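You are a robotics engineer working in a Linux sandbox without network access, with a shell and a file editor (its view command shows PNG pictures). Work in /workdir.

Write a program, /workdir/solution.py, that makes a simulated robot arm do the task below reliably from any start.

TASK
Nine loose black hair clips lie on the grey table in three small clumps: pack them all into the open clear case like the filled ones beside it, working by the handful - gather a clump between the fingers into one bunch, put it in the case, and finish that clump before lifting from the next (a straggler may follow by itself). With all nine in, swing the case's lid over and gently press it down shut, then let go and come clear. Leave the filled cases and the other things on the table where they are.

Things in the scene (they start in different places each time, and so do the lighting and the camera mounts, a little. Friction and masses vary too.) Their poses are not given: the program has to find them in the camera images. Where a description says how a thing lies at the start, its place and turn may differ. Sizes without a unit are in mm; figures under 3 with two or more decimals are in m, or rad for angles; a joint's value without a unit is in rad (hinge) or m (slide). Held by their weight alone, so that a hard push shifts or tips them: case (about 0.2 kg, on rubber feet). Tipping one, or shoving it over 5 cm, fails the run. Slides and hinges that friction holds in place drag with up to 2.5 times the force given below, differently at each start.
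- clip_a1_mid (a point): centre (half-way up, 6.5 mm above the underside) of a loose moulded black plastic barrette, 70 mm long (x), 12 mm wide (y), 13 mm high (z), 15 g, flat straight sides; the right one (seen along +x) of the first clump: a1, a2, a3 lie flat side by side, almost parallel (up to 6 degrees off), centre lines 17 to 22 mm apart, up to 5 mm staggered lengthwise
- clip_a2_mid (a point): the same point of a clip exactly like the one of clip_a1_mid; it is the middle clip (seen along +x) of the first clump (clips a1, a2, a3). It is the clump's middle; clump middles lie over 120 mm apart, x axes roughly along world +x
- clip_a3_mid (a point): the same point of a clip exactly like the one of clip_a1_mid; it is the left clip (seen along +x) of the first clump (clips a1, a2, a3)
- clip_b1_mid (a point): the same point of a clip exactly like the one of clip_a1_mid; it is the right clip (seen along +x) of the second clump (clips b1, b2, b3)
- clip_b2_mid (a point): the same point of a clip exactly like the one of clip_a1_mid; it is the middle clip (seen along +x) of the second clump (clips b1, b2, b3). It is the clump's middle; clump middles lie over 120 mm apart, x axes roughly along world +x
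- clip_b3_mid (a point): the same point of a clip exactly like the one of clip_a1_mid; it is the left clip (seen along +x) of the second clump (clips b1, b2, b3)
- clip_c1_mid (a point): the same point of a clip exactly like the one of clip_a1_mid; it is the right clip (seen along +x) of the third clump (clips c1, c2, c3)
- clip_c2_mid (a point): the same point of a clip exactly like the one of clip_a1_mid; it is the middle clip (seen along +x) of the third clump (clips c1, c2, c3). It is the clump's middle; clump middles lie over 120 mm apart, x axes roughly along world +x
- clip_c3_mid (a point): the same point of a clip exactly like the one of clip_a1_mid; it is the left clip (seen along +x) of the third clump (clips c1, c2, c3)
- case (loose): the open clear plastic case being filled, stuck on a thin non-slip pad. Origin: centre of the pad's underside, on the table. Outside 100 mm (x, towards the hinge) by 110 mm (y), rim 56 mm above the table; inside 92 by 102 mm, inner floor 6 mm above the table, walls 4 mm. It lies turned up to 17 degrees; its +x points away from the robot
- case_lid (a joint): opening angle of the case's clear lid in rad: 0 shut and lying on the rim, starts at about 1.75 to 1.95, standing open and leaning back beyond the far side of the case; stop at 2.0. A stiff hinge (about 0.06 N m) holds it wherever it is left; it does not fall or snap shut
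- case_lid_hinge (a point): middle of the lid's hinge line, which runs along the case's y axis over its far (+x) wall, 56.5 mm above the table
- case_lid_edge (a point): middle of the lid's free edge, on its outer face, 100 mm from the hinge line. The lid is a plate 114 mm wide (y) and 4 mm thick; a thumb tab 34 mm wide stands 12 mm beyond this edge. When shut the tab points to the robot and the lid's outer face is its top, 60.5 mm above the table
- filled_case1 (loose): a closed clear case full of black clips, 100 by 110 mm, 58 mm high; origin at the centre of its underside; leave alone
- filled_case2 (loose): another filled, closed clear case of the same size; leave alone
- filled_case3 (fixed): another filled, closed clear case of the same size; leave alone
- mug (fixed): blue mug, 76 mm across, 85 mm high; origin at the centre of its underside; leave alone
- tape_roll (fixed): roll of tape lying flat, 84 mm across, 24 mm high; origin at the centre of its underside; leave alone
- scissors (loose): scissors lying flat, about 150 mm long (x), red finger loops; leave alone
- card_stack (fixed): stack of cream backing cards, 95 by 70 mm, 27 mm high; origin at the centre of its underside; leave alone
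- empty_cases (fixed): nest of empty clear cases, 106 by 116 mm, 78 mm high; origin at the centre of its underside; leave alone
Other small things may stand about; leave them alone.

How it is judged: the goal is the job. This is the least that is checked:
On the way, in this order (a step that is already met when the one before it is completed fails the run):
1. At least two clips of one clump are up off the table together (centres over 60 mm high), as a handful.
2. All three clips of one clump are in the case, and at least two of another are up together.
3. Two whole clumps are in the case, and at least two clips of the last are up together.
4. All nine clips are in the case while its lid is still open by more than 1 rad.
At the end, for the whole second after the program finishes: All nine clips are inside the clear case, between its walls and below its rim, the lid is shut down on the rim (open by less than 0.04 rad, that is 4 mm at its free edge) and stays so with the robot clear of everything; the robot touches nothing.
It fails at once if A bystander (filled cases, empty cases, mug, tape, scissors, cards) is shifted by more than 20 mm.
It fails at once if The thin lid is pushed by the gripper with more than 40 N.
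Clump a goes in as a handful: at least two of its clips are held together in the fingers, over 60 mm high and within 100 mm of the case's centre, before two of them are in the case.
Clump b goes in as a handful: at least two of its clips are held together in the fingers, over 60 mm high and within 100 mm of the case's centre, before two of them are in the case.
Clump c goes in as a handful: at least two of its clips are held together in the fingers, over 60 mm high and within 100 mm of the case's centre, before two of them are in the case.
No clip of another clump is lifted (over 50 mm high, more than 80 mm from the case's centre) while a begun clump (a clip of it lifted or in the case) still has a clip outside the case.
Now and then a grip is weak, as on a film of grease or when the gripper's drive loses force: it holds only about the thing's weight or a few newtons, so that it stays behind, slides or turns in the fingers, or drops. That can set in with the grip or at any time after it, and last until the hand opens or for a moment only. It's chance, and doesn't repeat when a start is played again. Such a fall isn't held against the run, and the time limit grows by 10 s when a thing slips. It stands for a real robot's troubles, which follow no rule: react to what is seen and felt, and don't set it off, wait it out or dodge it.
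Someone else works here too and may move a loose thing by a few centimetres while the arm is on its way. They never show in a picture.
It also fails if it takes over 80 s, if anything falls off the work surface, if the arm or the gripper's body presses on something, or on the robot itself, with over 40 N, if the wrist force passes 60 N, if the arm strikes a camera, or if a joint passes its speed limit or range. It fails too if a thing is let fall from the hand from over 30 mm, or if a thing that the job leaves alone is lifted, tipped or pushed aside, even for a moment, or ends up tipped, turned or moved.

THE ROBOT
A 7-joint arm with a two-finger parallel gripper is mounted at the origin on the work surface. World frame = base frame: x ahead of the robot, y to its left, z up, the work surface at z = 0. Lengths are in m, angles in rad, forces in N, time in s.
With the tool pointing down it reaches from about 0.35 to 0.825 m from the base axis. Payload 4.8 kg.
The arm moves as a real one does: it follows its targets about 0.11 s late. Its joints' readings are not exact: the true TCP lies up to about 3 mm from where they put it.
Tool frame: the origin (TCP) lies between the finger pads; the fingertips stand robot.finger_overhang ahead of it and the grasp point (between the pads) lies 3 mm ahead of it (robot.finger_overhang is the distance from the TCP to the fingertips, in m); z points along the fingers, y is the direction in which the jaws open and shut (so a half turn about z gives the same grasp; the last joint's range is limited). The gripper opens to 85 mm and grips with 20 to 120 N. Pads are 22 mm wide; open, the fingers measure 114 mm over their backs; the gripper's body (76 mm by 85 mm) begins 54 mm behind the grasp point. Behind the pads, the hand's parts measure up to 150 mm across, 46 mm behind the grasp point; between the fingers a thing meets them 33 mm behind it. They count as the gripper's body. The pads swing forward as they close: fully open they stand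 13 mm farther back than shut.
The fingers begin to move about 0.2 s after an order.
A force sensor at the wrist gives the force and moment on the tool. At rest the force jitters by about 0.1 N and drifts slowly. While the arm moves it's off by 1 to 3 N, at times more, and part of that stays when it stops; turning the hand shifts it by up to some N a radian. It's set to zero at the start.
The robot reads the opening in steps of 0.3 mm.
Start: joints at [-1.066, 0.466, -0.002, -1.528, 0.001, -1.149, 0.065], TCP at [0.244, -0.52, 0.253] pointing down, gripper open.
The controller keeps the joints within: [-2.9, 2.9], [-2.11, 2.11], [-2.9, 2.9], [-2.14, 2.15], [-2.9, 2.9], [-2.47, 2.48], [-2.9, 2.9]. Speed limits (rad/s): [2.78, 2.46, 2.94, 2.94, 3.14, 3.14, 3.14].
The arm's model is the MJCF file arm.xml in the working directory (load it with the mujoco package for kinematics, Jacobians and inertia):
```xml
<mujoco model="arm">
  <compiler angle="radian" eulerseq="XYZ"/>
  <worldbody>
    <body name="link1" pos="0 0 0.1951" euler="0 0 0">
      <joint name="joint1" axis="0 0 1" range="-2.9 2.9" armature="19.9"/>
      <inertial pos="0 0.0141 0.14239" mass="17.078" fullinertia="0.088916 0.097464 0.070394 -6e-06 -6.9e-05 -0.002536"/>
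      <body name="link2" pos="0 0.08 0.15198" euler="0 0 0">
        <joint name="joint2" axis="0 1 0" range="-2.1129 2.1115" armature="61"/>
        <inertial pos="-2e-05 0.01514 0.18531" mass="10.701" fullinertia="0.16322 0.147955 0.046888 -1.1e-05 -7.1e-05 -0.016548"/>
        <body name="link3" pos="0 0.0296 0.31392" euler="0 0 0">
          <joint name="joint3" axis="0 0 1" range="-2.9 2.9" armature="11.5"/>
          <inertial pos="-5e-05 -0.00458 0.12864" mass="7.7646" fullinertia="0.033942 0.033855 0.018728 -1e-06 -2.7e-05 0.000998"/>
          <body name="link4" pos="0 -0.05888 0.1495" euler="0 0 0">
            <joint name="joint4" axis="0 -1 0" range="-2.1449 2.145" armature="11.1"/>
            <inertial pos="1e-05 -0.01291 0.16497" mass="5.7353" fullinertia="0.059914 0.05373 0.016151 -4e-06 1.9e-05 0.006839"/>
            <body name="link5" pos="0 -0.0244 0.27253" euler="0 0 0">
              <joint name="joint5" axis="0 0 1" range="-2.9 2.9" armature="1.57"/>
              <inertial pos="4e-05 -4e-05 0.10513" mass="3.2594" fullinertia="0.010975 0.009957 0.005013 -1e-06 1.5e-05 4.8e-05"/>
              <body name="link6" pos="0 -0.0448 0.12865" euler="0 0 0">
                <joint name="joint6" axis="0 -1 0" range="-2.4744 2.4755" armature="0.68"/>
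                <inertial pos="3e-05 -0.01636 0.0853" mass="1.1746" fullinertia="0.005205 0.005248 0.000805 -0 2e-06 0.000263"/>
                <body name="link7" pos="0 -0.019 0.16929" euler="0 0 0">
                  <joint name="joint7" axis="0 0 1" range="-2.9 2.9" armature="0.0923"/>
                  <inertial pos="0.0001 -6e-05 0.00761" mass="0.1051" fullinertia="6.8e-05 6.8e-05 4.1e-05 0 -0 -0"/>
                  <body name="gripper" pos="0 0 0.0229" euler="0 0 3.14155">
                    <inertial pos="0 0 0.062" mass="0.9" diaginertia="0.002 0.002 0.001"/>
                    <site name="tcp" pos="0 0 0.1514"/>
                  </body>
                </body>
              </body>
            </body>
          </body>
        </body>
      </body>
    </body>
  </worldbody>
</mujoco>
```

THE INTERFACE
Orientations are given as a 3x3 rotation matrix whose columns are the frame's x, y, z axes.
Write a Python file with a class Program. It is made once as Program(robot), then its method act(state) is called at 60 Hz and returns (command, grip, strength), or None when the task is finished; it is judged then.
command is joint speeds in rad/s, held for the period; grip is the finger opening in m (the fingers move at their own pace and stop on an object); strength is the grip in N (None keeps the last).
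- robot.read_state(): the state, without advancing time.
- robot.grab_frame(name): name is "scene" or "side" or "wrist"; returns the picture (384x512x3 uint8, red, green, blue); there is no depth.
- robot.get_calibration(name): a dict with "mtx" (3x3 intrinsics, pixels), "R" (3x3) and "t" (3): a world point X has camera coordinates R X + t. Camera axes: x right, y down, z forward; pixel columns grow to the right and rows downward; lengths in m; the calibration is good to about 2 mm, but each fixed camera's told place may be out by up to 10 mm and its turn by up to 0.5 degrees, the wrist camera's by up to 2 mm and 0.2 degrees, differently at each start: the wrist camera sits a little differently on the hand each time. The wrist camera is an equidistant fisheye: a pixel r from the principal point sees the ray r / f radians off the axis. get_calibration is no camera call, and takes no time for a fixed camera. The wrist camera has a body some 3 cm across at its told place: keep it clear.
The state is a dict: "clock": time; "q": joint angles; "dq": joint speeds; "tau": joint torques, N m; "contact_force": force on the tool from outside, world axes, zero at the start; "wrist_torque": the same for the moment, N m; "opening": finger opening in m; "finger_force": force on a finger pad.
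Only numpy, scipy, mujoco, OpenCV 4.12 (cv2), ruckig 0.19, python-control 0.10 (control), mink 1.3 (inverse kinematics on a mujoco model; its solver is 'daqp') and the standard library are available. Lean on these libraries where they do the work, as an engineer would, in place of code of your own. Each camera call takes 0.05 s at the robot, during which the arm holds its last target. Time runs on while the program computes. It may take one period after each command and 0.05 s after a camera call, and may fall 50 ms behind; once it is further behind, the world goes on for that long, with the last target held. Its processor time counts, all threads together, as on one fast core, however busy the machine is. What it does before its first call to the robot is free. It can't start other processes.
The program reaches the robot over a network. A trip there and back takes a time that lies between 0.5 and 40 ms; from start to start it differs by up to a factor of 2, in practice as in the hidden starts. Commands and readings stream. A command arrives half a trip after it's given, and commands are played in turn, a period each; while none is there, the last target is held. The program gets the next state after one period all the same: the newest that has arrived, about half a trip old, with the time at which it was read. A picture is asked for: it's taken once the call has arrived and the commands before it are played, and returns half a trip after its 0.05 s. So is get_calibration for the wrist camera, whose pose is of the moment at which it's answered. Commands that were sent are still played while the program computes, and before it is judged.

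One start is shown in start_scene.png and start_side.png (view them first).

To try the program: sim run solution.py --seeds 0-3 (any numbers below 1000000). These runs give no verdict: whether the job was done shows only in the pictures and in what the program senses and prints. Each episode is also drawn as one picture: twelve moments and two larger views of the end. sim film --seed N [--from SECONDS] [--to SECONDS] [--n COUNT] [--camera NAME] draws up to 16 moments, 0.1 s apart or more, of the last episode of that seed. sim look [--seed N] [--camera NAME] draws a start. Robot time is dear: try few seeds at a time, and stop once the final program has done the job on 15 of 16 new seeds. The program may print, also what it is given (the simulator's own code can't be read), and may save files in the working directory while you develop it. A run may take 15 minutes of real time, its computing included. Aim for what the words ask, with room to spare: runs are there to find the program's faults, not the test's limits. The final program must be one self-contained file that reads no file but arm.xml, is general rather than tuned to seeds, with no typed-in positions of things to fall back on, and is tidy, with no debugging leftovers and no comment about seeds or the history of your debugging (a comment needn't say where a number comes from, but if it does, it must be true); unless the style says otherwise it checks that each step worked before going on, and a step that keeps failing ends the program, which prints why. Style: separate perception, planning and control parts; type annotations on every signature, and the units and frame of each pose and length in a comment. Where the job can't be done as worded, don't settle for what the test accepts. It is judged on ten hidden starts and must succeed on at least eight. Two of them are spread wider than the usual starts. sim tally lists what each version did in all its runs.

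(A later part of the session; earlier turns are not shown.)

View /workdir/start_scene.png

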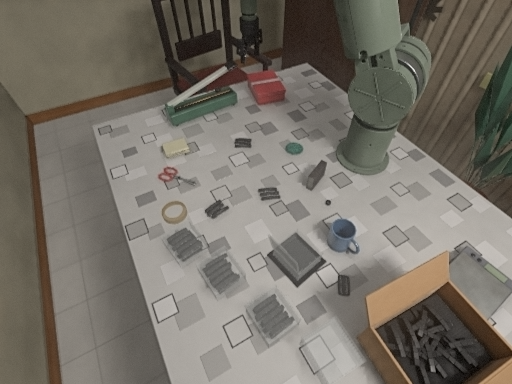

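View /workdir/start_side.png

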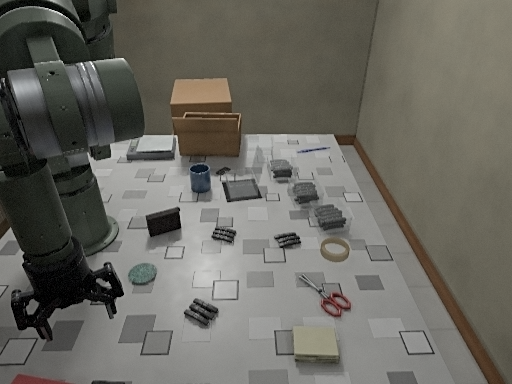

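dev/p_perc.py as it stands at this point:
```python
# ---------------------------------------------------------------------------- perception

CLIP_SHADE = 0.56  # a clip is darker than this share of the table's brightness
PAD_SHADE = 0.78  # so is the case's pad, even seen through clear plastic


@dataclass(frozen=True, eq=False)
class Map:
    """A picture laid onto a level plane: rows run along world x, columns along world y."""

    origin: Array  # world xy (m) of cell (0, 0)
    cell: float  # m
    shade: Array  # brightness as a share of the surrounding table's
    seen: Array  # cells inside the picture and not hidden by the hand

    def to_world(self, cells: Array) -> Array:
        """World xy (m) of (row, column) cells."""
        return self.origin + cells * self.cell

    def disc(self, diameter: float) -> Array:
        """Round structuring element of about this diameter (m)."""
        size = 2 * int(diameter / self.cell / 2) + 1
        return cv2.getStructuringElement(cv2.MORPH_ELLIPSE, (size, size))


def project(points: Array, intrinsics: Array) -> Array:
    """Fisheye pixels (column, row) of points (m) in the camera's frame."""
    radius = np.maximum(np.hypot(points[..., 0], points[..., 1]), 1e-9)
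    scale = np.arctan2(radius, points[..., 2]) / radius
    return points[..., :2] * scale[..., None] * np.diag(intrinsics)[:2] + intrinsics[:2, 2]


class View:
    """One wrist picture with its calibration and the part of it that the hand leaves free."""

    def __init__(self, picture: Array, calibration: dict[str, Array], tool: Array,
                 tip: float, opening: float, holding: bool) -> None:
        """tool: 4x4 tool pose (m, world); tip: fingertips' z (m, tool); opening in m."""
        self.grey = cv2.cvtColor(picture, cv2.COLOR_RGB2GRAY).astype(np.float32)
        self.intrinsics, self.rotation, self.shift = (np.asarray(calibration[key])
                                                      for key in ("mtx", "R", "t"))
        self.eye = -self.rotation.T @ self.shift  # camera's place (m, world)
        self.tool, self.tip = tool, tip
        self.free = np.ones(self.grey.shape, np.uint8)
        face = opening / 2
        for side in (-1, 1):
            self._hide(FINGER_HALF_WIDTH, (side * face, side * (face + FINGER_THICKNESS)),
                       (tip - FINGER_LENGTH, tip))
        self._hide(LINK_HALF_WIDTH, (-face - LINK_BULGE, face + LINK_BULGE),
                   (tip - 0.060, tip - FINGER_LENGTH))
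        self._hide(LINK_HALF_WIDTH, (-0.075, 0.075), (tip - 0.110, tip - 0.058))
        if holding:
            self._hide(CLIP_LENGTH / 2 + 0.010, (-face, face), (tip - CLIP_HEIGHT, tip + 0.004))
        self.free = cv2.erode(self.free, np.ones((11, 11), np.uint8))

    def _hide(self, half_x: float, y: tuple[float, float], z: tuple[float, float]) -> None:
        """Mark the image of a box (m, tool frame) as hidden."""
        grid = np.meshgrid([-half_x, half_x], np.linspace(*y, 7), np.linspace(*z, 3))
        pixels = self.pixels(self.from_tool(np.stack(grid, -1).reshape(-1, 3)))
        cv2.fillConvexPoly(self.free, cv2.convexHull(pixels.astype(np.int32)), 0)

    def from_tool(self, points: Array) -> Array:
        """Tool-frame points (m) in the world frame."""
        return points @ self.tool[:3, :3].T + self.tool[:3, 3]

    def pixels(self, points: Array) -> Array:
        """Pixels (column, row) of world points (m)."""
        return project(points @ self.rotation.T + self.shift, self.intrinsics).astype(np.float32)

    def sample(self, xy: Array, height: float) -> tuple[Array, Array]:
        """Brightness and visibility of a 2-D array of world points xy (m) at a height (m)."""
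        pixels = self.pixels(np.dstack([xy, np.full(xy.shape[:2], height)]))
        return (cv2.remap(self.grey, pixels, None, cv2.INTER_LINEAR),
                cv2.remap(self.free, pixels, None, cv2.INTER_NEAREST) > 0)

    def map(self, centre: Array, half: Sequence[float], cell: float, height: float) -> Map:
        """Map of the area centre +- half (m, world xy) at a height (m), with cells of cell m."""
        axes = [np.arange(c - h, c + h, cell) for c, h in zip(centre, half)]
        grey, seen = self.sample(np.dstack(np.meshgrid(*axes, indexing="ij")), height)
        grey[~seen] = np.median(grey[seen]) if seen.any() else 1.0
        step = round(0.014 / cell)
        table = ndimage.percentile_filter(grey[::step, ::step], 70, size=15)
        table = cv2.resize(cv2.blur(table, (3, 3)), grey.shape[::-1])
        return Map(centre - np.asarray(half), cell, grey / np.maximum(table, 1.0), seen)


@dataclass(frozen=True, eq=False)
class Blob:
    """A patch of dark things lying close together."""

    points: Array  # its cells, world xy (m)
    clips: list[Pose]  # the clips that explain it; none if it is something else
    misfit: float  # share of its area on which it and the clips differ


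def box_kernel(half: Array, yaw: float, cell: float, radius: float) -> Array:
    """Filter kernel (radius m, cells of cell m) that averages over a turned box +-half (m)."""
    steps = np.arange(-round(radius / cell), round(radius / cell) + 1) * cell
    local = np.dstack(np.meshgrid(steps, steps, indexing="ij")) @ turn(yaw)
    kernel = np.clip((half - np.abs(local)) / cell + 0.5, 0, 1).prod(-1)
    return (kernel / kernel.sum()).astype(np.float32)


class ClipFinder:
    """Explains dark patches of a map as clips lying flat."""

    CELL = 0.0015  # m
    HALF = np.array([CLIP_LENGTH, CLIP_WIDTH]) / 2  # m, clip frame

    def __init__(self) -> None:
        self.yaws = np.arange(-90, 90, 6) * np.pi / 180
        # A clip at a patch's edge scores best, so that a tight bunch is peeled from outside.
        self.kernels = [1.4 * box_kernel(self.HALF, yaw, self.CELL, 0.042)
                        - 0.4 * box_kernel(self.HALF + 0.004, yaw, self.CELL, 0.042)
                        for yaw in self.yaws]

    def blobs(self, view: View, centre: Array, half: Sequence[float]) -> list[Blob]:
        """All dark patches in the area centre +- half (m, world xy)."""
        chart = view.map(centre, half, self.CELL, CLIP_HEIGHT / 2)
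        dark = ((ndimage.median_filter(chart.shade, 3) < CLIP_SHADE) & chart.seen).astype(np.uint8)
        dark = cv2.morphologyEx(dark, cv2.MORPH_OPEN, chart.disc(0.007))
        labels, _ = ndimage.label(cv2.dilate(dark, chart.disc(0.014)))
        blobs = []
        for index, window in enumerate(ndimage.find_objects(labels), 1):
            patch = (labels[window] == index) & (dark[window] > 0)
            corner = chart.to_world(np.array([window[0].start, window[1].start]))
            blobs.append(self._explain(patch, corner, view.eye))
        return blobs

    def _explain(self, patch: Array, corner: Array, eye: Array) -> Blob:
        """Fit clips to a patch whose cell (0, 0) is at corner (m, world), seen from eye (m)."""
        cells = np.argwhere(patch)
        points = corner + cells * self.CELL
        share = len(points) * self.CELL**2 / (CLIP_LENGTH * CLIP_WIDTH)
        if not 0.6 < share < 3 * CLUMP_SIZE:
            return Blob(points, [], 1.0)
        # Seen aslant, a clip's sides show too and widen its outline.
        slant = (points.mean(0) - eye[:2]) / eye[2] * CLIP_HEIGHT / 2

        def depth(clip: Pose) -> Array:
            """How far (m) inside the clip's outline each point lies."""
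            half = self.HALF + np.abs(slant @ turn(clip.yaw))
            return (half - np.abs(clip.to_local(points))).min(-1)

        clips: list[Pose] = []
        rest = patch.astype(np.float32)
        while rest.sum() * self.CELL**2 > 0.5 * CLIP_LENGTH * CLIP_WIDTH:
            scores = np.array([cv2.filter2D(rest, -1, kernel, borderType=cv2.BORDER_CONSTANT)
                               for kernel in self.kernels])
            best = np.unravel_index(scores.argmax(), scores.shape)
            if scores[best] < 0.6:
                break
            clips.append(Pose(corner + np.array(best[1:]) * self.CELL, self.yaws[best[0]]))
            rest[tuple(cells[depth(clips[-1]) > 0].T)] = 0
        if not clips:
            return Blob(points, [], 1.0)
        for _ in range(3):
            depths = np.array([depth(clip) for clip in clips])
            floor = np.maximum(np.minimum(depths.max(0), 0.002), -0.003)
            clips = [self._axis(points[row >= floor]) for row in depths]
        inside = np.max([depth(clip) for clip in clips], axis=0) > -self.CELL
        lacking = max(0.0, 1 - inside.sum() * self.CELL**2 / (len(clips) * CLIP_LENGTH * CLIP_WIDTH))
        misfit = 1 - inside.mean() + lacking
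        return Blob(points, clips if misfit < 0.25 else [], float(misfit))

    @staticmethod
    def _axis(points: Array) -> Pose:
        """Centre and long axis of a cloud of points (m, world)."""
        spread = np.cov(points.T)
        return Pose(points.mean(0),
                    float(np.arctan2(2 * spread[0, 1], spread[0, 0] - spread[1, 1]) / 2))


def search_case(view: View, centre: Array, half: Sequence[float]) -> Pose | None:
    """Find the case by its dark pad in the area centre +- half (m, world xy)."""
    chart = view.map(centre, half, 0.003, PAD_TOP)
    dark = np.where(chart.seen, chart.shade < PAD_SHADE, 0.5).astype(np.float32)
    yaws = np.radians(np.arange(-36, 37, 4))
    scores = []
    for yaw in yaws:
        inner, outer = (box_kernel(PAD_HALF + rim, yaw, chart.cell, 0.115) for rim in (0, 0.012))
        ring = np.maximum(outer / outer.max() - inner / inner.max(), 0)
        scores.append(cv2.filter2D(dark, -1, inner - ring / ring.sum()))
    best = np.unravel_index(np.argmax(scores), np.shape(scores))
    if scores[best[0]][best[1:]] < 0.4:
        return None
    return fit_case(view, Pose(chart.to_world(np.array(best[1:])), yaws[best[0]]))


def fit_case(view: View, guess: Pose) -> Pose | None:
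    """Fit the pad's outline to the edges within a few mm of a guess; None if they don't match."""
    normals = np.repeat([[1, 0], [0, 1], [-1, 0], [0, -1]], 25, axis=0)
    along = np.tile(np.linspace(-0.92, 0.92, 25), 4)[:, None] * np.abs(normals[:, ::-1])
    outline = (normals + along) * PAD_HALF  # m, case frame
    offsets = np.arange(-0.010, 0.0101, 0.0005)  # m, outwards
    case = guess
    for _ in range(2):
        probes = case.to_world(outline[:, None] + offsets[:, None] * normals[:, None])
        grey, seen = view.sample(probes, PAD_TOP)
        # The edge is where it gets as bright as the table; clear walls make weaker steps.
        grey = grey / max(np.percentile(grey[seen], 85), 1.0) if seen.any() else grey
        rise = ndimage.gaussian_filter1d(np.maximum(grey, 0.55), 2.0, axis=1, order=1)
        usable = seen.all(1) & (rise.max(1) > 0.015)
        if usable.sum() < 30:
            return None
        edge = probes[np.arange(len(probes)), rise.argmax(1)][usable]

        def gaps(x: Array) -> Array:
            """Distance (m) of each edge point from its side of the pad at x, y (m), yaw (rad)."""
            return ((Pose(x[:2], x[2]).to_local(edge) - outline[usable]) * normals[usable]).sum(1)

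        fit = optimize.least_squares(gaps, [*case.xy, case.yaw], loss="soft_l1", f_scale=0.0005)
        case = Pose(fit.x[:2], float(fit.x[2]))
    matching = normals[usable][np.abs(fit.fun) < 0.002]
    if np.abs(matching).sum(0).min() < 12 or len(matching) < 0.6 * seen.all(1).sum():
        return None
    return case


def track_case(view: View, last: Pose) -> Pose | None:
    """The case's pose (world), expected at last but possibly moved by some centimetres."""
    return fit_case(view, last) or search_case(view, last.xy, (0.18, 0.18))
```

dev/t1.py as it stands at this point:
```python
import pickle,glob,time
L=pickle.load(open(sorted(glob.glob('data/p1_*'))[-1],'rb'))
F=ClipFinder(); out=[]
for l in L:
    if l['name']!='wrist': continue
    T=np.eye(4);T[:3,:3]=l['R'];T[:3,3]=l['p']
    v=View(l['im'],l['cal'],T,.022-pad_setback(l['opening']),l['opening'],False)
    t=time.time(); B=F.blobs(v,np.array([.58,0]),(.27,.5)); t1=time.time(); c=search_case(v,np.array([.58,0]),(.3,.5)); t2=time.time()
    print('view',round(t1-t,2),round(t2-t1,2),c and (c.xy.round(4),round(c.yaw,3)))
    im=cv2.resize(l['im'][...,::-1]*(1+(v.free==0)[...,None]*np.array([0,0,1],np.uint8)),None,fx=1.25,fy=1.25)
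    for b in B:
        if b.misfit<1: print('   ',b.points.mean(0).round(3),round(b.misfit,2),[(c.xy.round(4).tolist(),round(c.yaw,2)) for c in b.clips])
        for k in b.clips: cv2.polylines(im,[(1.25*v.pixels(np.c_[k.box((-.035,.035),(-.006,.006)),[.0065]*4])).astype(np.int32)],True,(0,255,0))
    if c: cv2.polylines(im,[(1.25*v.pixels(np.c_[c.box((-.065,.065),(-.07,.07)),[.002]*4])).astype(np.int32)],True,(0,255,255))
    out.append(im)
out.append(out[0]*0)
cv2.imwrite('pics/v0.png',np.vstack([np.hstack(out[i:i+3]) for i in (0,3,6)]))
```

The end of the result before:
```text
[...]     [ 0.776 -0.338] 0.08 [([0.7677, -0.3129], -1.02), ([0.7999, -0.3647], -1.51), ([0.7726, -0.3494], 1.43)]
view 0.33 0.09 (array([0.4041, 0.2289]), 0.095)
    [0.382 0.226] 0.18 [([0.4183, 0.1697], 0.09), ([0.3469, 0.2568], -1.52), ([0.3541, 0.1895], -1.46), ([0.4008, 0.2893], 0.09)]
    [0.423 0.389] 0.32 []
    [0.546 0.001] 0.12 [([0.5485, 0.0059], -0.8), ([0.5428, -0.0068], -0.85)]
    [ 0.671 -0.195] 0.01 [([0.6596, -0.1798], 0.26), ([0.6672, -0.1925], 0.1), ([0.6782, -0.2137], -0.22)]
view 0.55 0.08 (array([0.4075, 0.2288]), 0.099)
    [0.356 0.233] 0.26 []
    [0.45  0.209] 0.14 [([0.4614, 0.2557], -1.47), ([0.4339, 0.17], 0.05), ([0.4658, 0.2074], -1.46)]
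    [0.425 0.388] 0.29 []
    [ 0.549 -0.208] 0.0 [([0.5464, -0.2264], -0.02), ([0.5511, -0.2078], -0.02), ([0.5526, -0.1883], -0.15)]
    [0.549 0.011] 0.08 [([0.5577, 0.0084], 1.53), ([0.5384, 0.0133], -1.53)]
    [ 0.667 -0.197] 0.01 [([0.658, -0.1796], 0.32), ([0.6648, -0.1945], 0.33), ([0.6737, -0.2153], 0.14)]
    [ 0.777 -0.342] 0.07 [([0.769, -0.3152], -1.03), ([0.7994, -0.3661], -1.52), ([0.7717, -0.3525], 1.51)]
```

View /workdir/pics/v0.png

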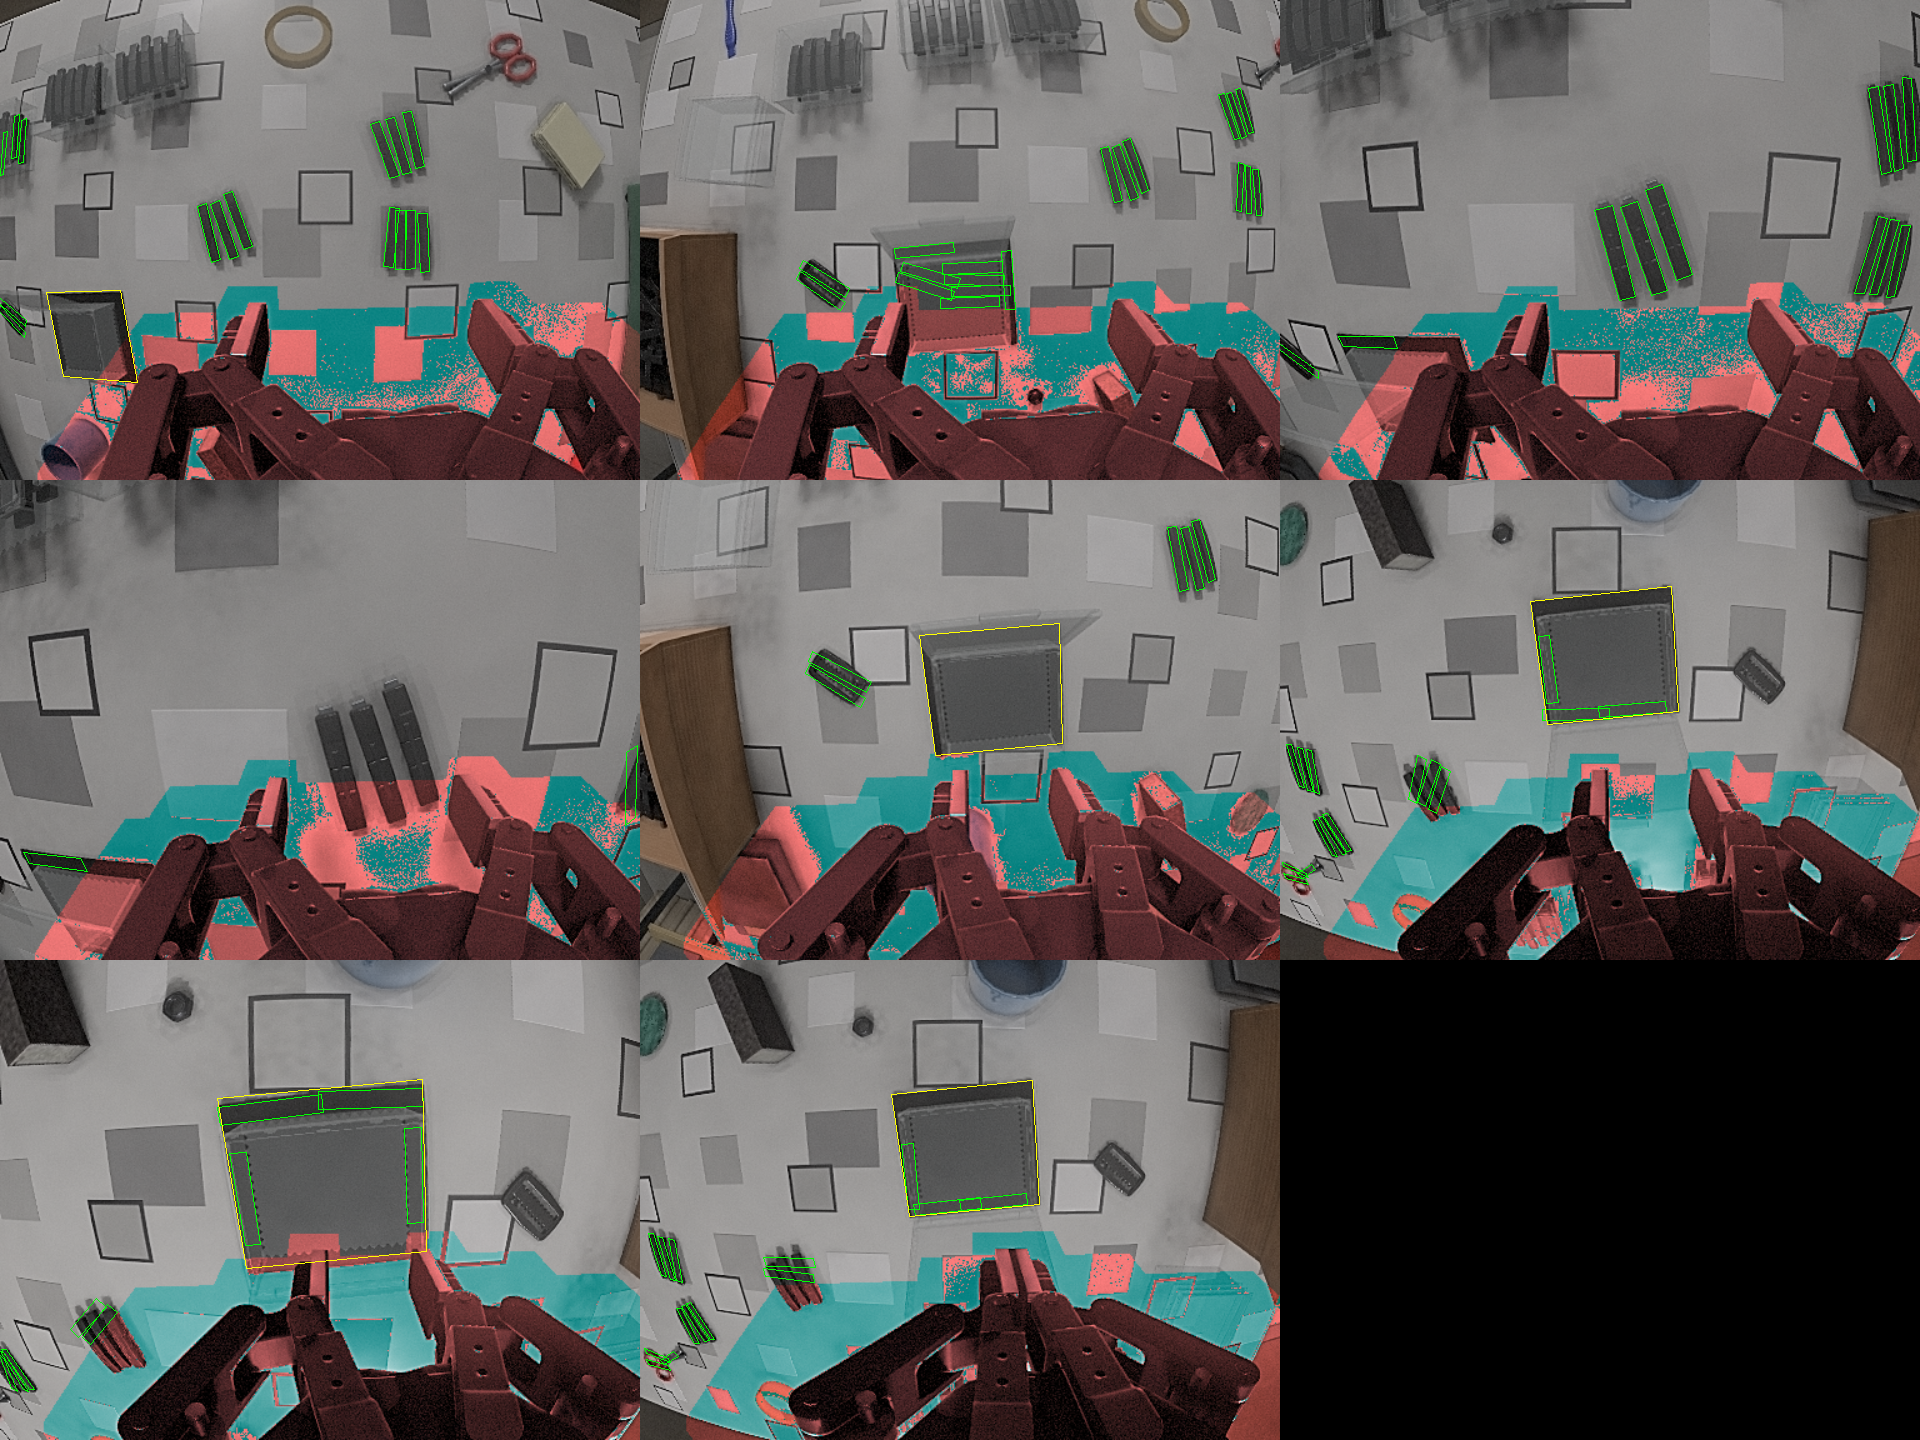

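```bash
cd /workdir && python - <<'E'
s=open('dev/p_perc.py').read()
s=s.replace('''                       (tip - FINGER_LENGTH, tip))
        self._hide(LINK_HALF_WIDTH, (-face - LINK_BULGE, face + LINK_BULGE),
                   (tip - 0.060, tip - FINGER_LENGTH))
''','''                       (tip - FINGER_LENGTH, tip))
            self._hide(LINK_HALF_WIDTH, (side * face, side * (face + LINK_BULGE)),
                       (tip - 0.060, tip - 0.042))
''')
a=s.index('    def blobs('); b=s.index('    @staticmethod\n    def _axis')
s=s[:a]+'''    def blobs(self, view: View, centre: Array, half: Sequence[float],
              case: Pose | None) -> list[Blob]:
        """All dark patches in the area centre +- half (m, world xy), leaving out the case."""
        chart = view.map(centre, half, self.CELL, CLIP_HEIGHT / 2)
        shade = ndimage.median_filter(chart.shade, 3)
        dark = ((shade < CLIP_SHADE) & chart.seen).astype(np.uint8)
        if case is not None:
            pad = case.box(*np.outer(PAD_HALF + 0.002, (-1, 1)))
            cv2.fillConvexPoly(dark, np.int32((pad - chart.origin)[:, ::-1] / self.CELL + 0.5), 0)
        dark = cv2.morphologyEx(dark, cv2.MORPH_OPEN, chart.disc(0.007))
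        labels, _ = ndimage.label(cv2.dilate(dark, chart.disc(0.014)))
        blobs = []
        for index, window in enumerate(ndimage.find_objects(labels), 1):
            patch = (labels[window] == index) & (dark[window] > 0)
            corner = chart.to_world(np.array([window[0].start, window[1].start]))
            blobs.append(self._explain(patch, shade[window], corner, view.eye))
        return blobs

    def _explain(self, patch: Array, shade: Array, corner: Array, eye: Array) -> Blob:
        """Fit clips to a patch whose cell (0, 0) is at corner (m, world), seen from eye (m)."""
        cells = np.argwhere(patch)
        points = corner + cells * self.CELL
        clip_cells = CLIP_LENGTH * CLIP_WIDTH / self.CELL**2
        if not 0.6 < len(points) / clip_cells < 3 * CLUMP_SIZE:
            return Blob(points, [], 1.0)
        # Shadows between clips are paler than the clips and count for less.
        black = np.percentile(shade[patch], 50)
        rest = np.where(patch, np.clip(1 - (shade - black) / 0.2, 0, 1), 0).astype(np.float32)
        weights = rest[patch]
        # Seen aslant, a clip's sides show too and widen its outline.
        slant = (points.mean(0) - eye[:2]) / eye[2] * CLIP_HEIGHT / 2

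        def depth(clip: Pose) -> Array:
            """How far (m) inside the clip's outline each point lies."""
            half = self.HALF + np.abs(slant @ turn(clip.yaw))
            return (half - np.abs(clip.to_local(points))).min(-1)

        clips: list[Pose] = []
        while rest.sum() > 0.5 * clip_cells:
            scores = np.array([cv2.filter2D(rest, -1, kernel, borderType=cv2.BORDER_CONSTANT)
                               for kernel in self.kernels])
            best = np.unravel_index(scores.argmax(), scores.shape)
            if scores[best] < 0.58:
                break
            clips.append(Pose(corner + np.array(best[1:]) * self.CELL, self.yaws[best[0]]))
            rest[tuple(cells[depth(clips[-1]) > -0.0005].T)] = 0
        if not clips:
            return Blob(points, [], 1.0)
        for _ in range(3):
            depths = np.array([depth(clip) for clip in clips])
            claim = np.clip(depths.max(0), -0.003, 0.002)
            clips = [self._axis(points, weights * (row >= claim) + 1e-9) for row in depths]
        depths = np.array([depth(clip) for clip in clips])
        unexplained = np.average(depths.max(0) < -self.CELL, weights=weights)
        lengths = [np.ptp(clip.to_local(points[row > 0])[:, 0]) for clip, row in zip(clips, depths)]
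        unfilled = 1 - min((depths > 0).sum(1).min() / clip_cells, min(lengths) / CLIP_LENGTH, 1)
        misfit = float(unexplained + unfilled)
        return Blob(points, clips if misfit < 0.25 else [], misfit)

'''+s[b:]
s=s.replace('''def _axis(points: Array) -> Pose:
        """Centre and long axis of a cloud of points (m, world)."""
        spread = np.cov(points.T)
        return Pose(points.mean(0),''','''def _axis(points: Array, weights: Array) -> Pose:
        """Centre and long axis of a weighted cloud of points (m, world)."""
        spread = np.cov(points.T, aweights=weights, bias=True)
        return Pose(np.average(points, axis=0, weights=weights),''')
open('dev/p_perc.py','w').write(s)
s=open('dev/t1.py').read()
s=s.replace("(.27,.5))","(.27,.5),Pose(np.array([.405,.231]),.097))").replace("l['im'][...,::-1]*(1+(v.free==0)[...,None]*np.array([0,0,1],np.uint8))","cv2.add(l['im'][...,::-1].copy(),(v.free==0)[...,None]*np.array([0,0,40],np.uint8))")
open('dev/t1.py','w').write(s)
E
cat dev/p_head.py dev/p_perc.py dev/t1.py > dev/tmp.py; OMP_NUM_THREADS=1 python dev/tmp.py
cat > dev/p_ctrl.py <<'E'
# ---------------------------------------------------------------------------- control

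PERIOD = 1 / 60  # s
JOINT_RANGE = np.array([2.9, 2.11, 2.9, 2.14, 2.9, 2.47, 2.9])  # rad, either way
JOINT_SPEED = np.array([2.78, 2.46, 2.94, 2.94, 3.14, 3.14, 3.14])  # rad/s
SWIVEL_JOINT = 2  # the joint that swings the elbow sideways


class Kinematics:
    """A stance is (x, y, z, yaw, swivel): TCP (m, world), unwrapped tool yaw and joint 3 (rad)."""

    def __init__(self) -> None:
        model = mujoco.MjModel.from_xml_path("arm.xml")
        self.configuration = mink.Configuration(model)
        self.tool_task = mink.FrameTask("tcp", "site", position_cost=1.0, orientation_cost=1.0)
        self.swivel_task = mink.PostureTask(model, cost=np.eye(7)[SWIVEL_JOINT])

    def tool(self, joints: Array) -> Array:
        """4x4 tool pose (m, world) at these joint angles (rad)."""
        self.configuration.update(joints)
        return self.configuration.get_transform_frame_to_world("tcp", "site").as_matrix()

    def joints(self, stance: Array, near: Array, iterations: int) -> Array:
        """Joint angles (rad) of a stance, refined from the joint angles near."""
        half = stance[3] / 2
        pointing_down = [0.0, np.cos(half), np.sin(half), 0.0]
        self.tool_task.set_target(mink.SE3(np.r_[pointing_down, stance[:3]]))
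        self.swivel_task.set_target(np.full(7, stance[4]))
        self.configuration.update(near)
        for _ in range(iterations):
            step = mink.solve_ik(self.configuration, [self.tool_task, self.swivel_task], 1.0,
                                 "daqp", damping=1e-6, limits=[])
            size = np.abs(step).max()
            self.configuration.integrate_inplace(step, 0.5 / max(size, 0.5))
            if size < 1e-3:
                break
        return self.configuration.q

    def spare_range(self, stance: Array) -> float:
        """Least distance (rad) of any joint from its limit in a stance; negative if out of reach."""
        bearing = np.arctan2(stance[1], stance[0])
        guess = np.array([bearing, 0.7, 0.0, -1.6, 0.0, -0.85, 0.0])
        joints = self.joints(np.r_[stance[:3], bearing, stance[4]], guess, 15)
        if np.linalg.norm(self.tool(joints)[:3, 3] - stance[:3]) > 0.001 or joints[3] > -0.3:
            return -1.0
        joints[6] += bearing - stance[3]
        return float((JOINT_RANGE - np.abs(joints)).min())


class Arm:
    """Streams jerk-limited straight moves of the stance and works the gripper."""

    def __init__(self, robot: Any, kinematics: Kinematics) -> None:
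        self.robot, self.kinematics = robot, kinematics
        self.state: State = robot.read_state()
        self.target = np.array(self.state["q"])  # joint targets (rad)
        self.grip, self.strength = MAX_OPENING, 40.0  # m, N
        tool = kinematics.tool(self.target)
        self.generator = ruckig.Ruckig(5, PERIOD)
        self.motion, self.sample = ruckig.InputParameter(5), ruckig.OutputParameter(5)
        self.motion.current_position = [*tool[:3, 3], np.arctan2(tool[1, 0], tool[0, 0]),
                                        self.target[SWIVEL_JOINT]]
        self.motion.synchronization = ruckig.Synchronization.Phase
        self.motion.max_acceleration = [1.5, 1.5, 1.5, 6.0, 3.0]
        self.motion.max_jerk = [12.0, 12.0, 12.0, 40.0, 20.0]

    @property
    def stance(self) -> Array:
        """The commanded stance."""
        return np.array(self.motion.current_position)

    @property
    def tcp(self) -> Array:
        """The TCP (m, world) by the joints' readings."""
        return self.kinematics.tool(self.state["q"])[:3, 3]

    @property
    def opening(self) -> float:
        """The jaws' opening (m)."""
        return float(self.state["opening"])

    def _step(self) -> Array:
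        """Joint speeds (rad/s) that bring the joint targets to the commanded stance."""
        joints = self.kinematics.joints(self.stance, self.target, 3)
        speeds = (np.clip(joints, 0.01 - JOINT_RANGE, JOINT_RANGE - 0.01) - self.target) / PERIOD
        speeds /= max(1.0, np.abs(speeds / JOINT_SPEED).max() / 0.85)
        self.target = self.target + speeds * PERIOD
        return speeds

    def wait(self, duration: float) -> Steps[None]:
        """Hold the stance for a while (s)."""
        for _ in range(round(duration / PERIOD)):
            yield self._step()

    def move(self, goal: Array, speed: float = 0.5, blend: float = 0.0,
             until: Callable[[], bool] | None = None) -> Steps[bool]:
        """Move to a stance at up to speed (m/s); True if cut short by the condition.

        With a blend distance (m), it returns that far from the goal, still moving.
        """
        self.motion.target_position = goal
        self.motion.max_velocity = [speed, speed, speed, 2.0, 1.0]
        while True:
            if until is not None and until():
                return True
            result = self.generator.update(self.motion, self.sample)
            self.sample.pass_to_input(self.motion)
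            yield self._step()
            rest = np.abs(goal - self.stance)
            if result != ruckig.Result.Working or (np.linalg.norm(rest[:3]) < blend
                                                   and rest[3] < 10 * blend):
                return False

    def settle(self) -> Steps[None]:
        """Wait for the arm to catch up with its target and come to rest."""
        yield from self.wait(0.18)
        for _ in range(20):
            if np.abs(self.state["dq"]).max() < 0.03:
                return
            yield self._step()

    def feel_down(self, lowest: float, speed: float, force: float) -> Steps[float | None]:
        """Sink at speed (m/s) until pushed back by force (N); the TCP's z (m) there, or None.

        The TCP goes no lower than lowest (m, world z).
        """
        baseline = self.state["contact_force"][2]

        def pushed() -> bool:
            """Whether something carries the tool."""
            return bool(self.state["contact_force"][2] - baseline > force)

        goal = self.stance
        goal[2] = lowest
        if not (yield from self.move(goal, speed, until=pushed)):
            for _ in range(10):
                yield self._step()
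                if pushed():
                    break
            else:
                return None
        goal[2] = self.tcp[2]
        self.motion.current_position = goal
        self.motion.current_velocity = self.motion.current_acceleration = [0.0] * 5
        return float(goal[2])

    def set_jaws(self, opening: float, speed: float) -> Steps[None]:
        """Lead the jaws to an opening (m) at speed (m/s) and wait until they stop."""
        self.grip = self.opening
        readings: list[float] = []
        while len(readings) < 20 or np.ptp(readings[-6:]) > 0.0004:
            self.grip += np.clip(opening - self.grip, -speed * PERIOD, speed * PERIOD)
            yield self._step()
            readings.append(self.opening)
            if len(readings) > 180:
                raise Failure("the jaws do not come to rest")
        self.grip = opening

    def look(self, holding: bool = False) -> Steps[View]:
        """Come to rest and take a wrist picture."""
        yield from self.settle()
        picture = self.robot.grab_frame("wrist")
        calibration = self.robot.get_calibration("wrist")
        tip = self.robot.finger_overhang - pad_setback(self.opening)
        return View(picture, calibration, self.kinematics.tool(self.state["q"]), tip,
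                    self.opening, holding)


E
cat > dev/log.py <<'E'


import pickle as _pk, os as _os
_Base = Program
class _Rec:
    def __init__(s, r, log): s._r=r; s._log=log; s.finger_overhang=r.finger_overhang
    def read_state(s): return s._r.read_state()
    def grab_frame(s,n):
        im=s._r.grab_frame(n); s._log['shots'].append(dict(name=n,im=im,st=s._log['last'])); return im
    def get_calibration(s,n):
        c=s._r.get_calibration(n)
        if s._log['shots']: s._log['shots'][-1]['cal']=c
        return c
class Program(_Base):
    def __init__(s, robot):
        s.log=dict(shots=[],ticks=[],last=None)
        key='%.4f'%robot.get_calibration('scene')['t'][0]
        s.path='data/log_%s.pkl'%key; print(s.path)
        super().__init__(_Rec(robot,s.log))
    def act(s, st):
        s.log['last']=st
        try: out=super().act(st)
        except Exception:
            _pk.dump(s.log,open(s.path,'wb')); raise
        s.log['ticks'].append((st,s.arm.target.copy(),s.arm.stance,s.arm.grip))
        if out is None: _pk.dump(s.log,open(s.path,'wb'))
        return out
E
cat > dev/probe2.py <<'E'
class Program:
    def __init__(s,robot):
        s.f=ClipFinder(); s.k=Kinematics(); s.arm=Arm(robot,s.k); s.gen=s.main()
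    def act(s,st):
        s.arm.state=st
        v=next(s.gen,None)
        return None if v is None else (v,s.arm.grip,s.arm.strength)
    def main(s):
        a=s.arm; S=lambda xy,z,yaw,sw=0:np.r_[xy,z+.022,yaw,sw]
        yield from a.move(S([.58,-.05],.38,0)); v=yield from a.look()
        case=search_case(v,np.array([.55,0]),(.3,.5)); B=[b for b in s.f.blobs(v,np.array([.58,0]),(.27,.5),case) if len(b.clips)==3]
        print(case,[(middle(b.clips),b.misfit) for b in B])
        for n,b in enumerate(sorted(B,key=lambda b:distance(middle(b.clips),case))[:3]):
            m=middle(b.clips); a.grip=.074
            yield from a.move(S(m.xy,.085,m.yaw)); v=yield from a.look()
            b=min([b for b in s.f.blobs(v,m.xy,(.1,.1),case) if b.clips],key=lambda b:distance(middle(b.clips),m)); m=middle(b.clips)
            x=m.to_local(np.array([c.xy for c in b.clips])); print(x.round(4).tolist(),b.misfit); m=Pose(m.to_world((x.max(0)+x.min(0))/2),m.yaw)
            sb=pad_setback(a.opening)
            yield from a.move(S(m.xy,.006-sb,m.yaw),.15); yield from a.settle()
            z=yield from a.feel_down(.022-sb-.006,.012,3); print('table',z-.022+sb,a.state['clock'])
            table=z-.022+sb
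            yield from a.move(S(m.xy,table+.002-pad_setback(.036),m.yaw),.1)
            yield from a.set_jaws(0,.08); print('closed',a.opening,a.state['finger_force'],a.state['clock'])
            yield from a.move(S(m.xy,.025,m.yaw),.2); yield from a.look(True)
            yield from a.move(S(m.xy,.095,m.yaw),.3,.03)
            yield from a.move(S(case.to_world([0,-.15]),.095,case.yaw+np.pi,.1)); v=yield from a.look(True); c=track_case(v,case); print(c); case=c or case
            yield from a.move(S(case.xy,.095,case.yaw+np.pi,.1),.3); v=yield from a.look(True); c=track_case(v,case); print(c); case=c or case
            zt=.008+.013*n
            yield from a.move(S(case.xy,zt+.012,case.yaw+np.pi,.1),.1); yield from a.settle()
            z=yield from a.feel_down(.022+zt-.005,.012,3); print('floor',z and z-.022-table,a.state['clock'],a.state['contact_force'])
            yield from a.look(True); a.robot.grab_frame('side'); a.robot.get_calibration('side')
            yield from a.set_jaws(a.opening+.006,.08)
            yield from a.move(S(case.xy,.095,case.yaw+np.pi,.1),.2); yield from a.look()
            yield from a.move(S(case.to_world([0,-.15]),.095,case.yaw+np.pi,.1),.5,.04)
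E
cat dev/p_head.py dev/p_perc.py dev/p_ctrl.py dev/probe2.py dev/log.py > dev/run.py; sim run dev/run.py --seeds 2
```

```text
view 0.73 0.12 (array([0.4046, 0.2321]), 0.084)
    [0.419 0.393] 0.22 [([0.4179, 0.3926], 1.15)]
    [ 0.542 -0.2  ] 0.03 [([0.5443, -0.1822], -0.08), ([0.5406, -0.2188], 0.06), ([0.5421, -0.2], -0.01)]
    [0.557 0.02 ] 0.0 [([0.5507, 0.0378], 0.26), ([0.5536, 0.0178], 0.35), ([0.5645, 0.0009], 0.38)]
    [ 0.656 -0.191] 0.0 [([0.6629, -0.2087], 0.19), ([0.6545, -0.19], 0.27), ([0.6484, -0.1731], 0.32)]
    [0.698 0.382] 0.11 [([0.6933, 0.363], 0.06), ([0.7043, 0.3811], 0.04)]
    [0.744 0.256] 0.64 []
    [0.746 0.115] 0.65 []
view 0.5 0.13 (array([0.4054, 0.2301]), 0.088)
    [0.421 0.395] 0.19 [([0.4237, 0.3924], 0.96), ([0.4113, 0.4023], 0.92)]
    [ 0.543 -0.2  ] 0.0 [([0.5413, -0.2193], 0.05), ([0.5448, -0.1987], -0.02), ([0.5477, -0.1811], -0.14)]
    [0.559 0.018] 0.01 [([0.5662, 0.0008], 0.35), ([0.5564, 0.0167], 0.35), ([0.553, 0.0367], 0.25)]
    [ 0.659 -0.19 ] 0.0 [([0.6656, -0.2077], 0.19), ([0.656, -0.1876], 0.2), ([0.6519, -0.1716], 0.32)]
    [0.694 0.406] 0.31 []
view 0.58 0.12 None
    [0.419 0.389] 0.23 [([0.4185, 0.3906], 0.98)]
    [ 0.543 -0.202] 0.0 [([0.5396, -0.2219], 0.04), ([0.5439, -0.2018], -0.07), ([0.5471, -0.1832], -0.13)]
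    [0.558 0.018] 0.0 [([0.5543, 0.0167], 0.35), ([0.5502, 0.0369], 0.26), ([0.5655, -0.0002], 0.37)]
    [ 0.659 -0.192] 0.0 [([0.6668, -0.2094], 0.2), ([0.6576, -0.1914], 0.31), ([0.6514, -0.1735], 0.34)]
    [0.731 0.264] 0.54 []
    [0.709 0.091] 0.47 []
view 0.18 0.1 None
    [ 0.528 -0.18 ] 0.37 []
    [0.561 0.017] 0.15 [([0.564, -0.0011], 0.37), ([0.5586, 0.0181], 0.35), ([0.5558, 0.0381], 0.26)]
    [0.715 0.222] 0.7 []
view 0.22 0.11 (array([0.402 , 0.2328]), 0.098)
    [0.421 0.396] 0.11 [([0.4214, 0.3967], 0.93), ([0.4112, 0.4039], 0.9), ([0.43, 0.388], 0.91)]
    [0.56  0.018] 0.0 [([0.5682, 0.0014], 0.37), ([0.5566, 0.0182], 0.39), ([0.5528, 0.0371], 0.28)]
view 0.43 0.12 (array([0.4074, 0.2288]), 0.099)
    [0.425 0.389] 0.46 []
    [ 0.549 -0.208] 0.0 [([0.5468, -0.2269], -0.0), ([0.5507, -0.2052], -0.01), ([0.5517, -0.1871], -0.14)]
    [0.559 0.013] 0.17 [([0.5605, 0.0111], 1.14), ([0.5432, 0.0191], 1.14), ([0.576, 0.0055], 1.32)]
    [ 0.666 -0.197] 0.0 [([0.6726, -0.216], 0.17), ([0.6572, -0.1796], 0.34), ([0.6633, -0.1939], 0.26)]
    [ 0.776 -0.338] 0.19 [([0.7997, -0.3648], -1.5), ([0.7717, -0.3454], 1.55)]
view 0.23 0.13 (array([0.4053, 0.229 ]), 0.09)
    [0.423 0.389] 0.46 []
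    [0.546 0.001] 0.18 [([0.5497, 0.0051], -0.81), ([0.5442, -0.0066], -0.9)]
    [ 0.671 -0.195] 0.0 [([0.658, -0.1801], 0.35), ([0.6645, -0.1974], -0.09), ([0.6776, -0.2147], -0.21)]
view 0.46 0.13 (array([0.4075, 0.2288]), 0.099)
    [0.425 0.388] 0.44 []
    [ 0.549 -0.208] 0.0 [([0.5462, -0.2266], -0.02), ([0.5508, -0.2056], -0.04), ([0.553, -0.1878], -0.16)]
    [0.549 0.011] 0.44 []
    [ 0.667 -0.197] 0.0 [([0.6717, -0.2162], 0.14), ([0.6581, -0.1796], 0.32), ([0.6626, -0.1945], 0.2)]
    [ 0.777 -0.342] 0.16 [([0.7993, -0.3662], -1.51), ([0.7718, -0.3489], 1.55)]
seed 2: stopped at 5.97 s: the force at the wrist passed 60 N (5.97 s, 0.8 s of it while the program computed)
  peaks (forces smoothed over 0.04 s; joint_speed as a share of its limit): {'wrist_N': 60.2, 'joint_speed': 0.62}
  printed:
    data/log_0.4487.pkl
    Pose(xy=array([0.39507196, 0.19827816]), yaw=0.22677795659933153) [(Pose(xy=array([ 0.48133003, -0.33602686]), yaw=0.13165818913414393), 0.1288262239026133)]
    [[0.0014, 0.0089], [-0.0014, -0.0078], [-0.008, -0.0221], [0.008, 0.0211]] 0.07692793540892363
    table 0.0016834882436963378 5.925
seed 2 drawn, picture: /workdir/pics/film_3_2.png
1 run
```

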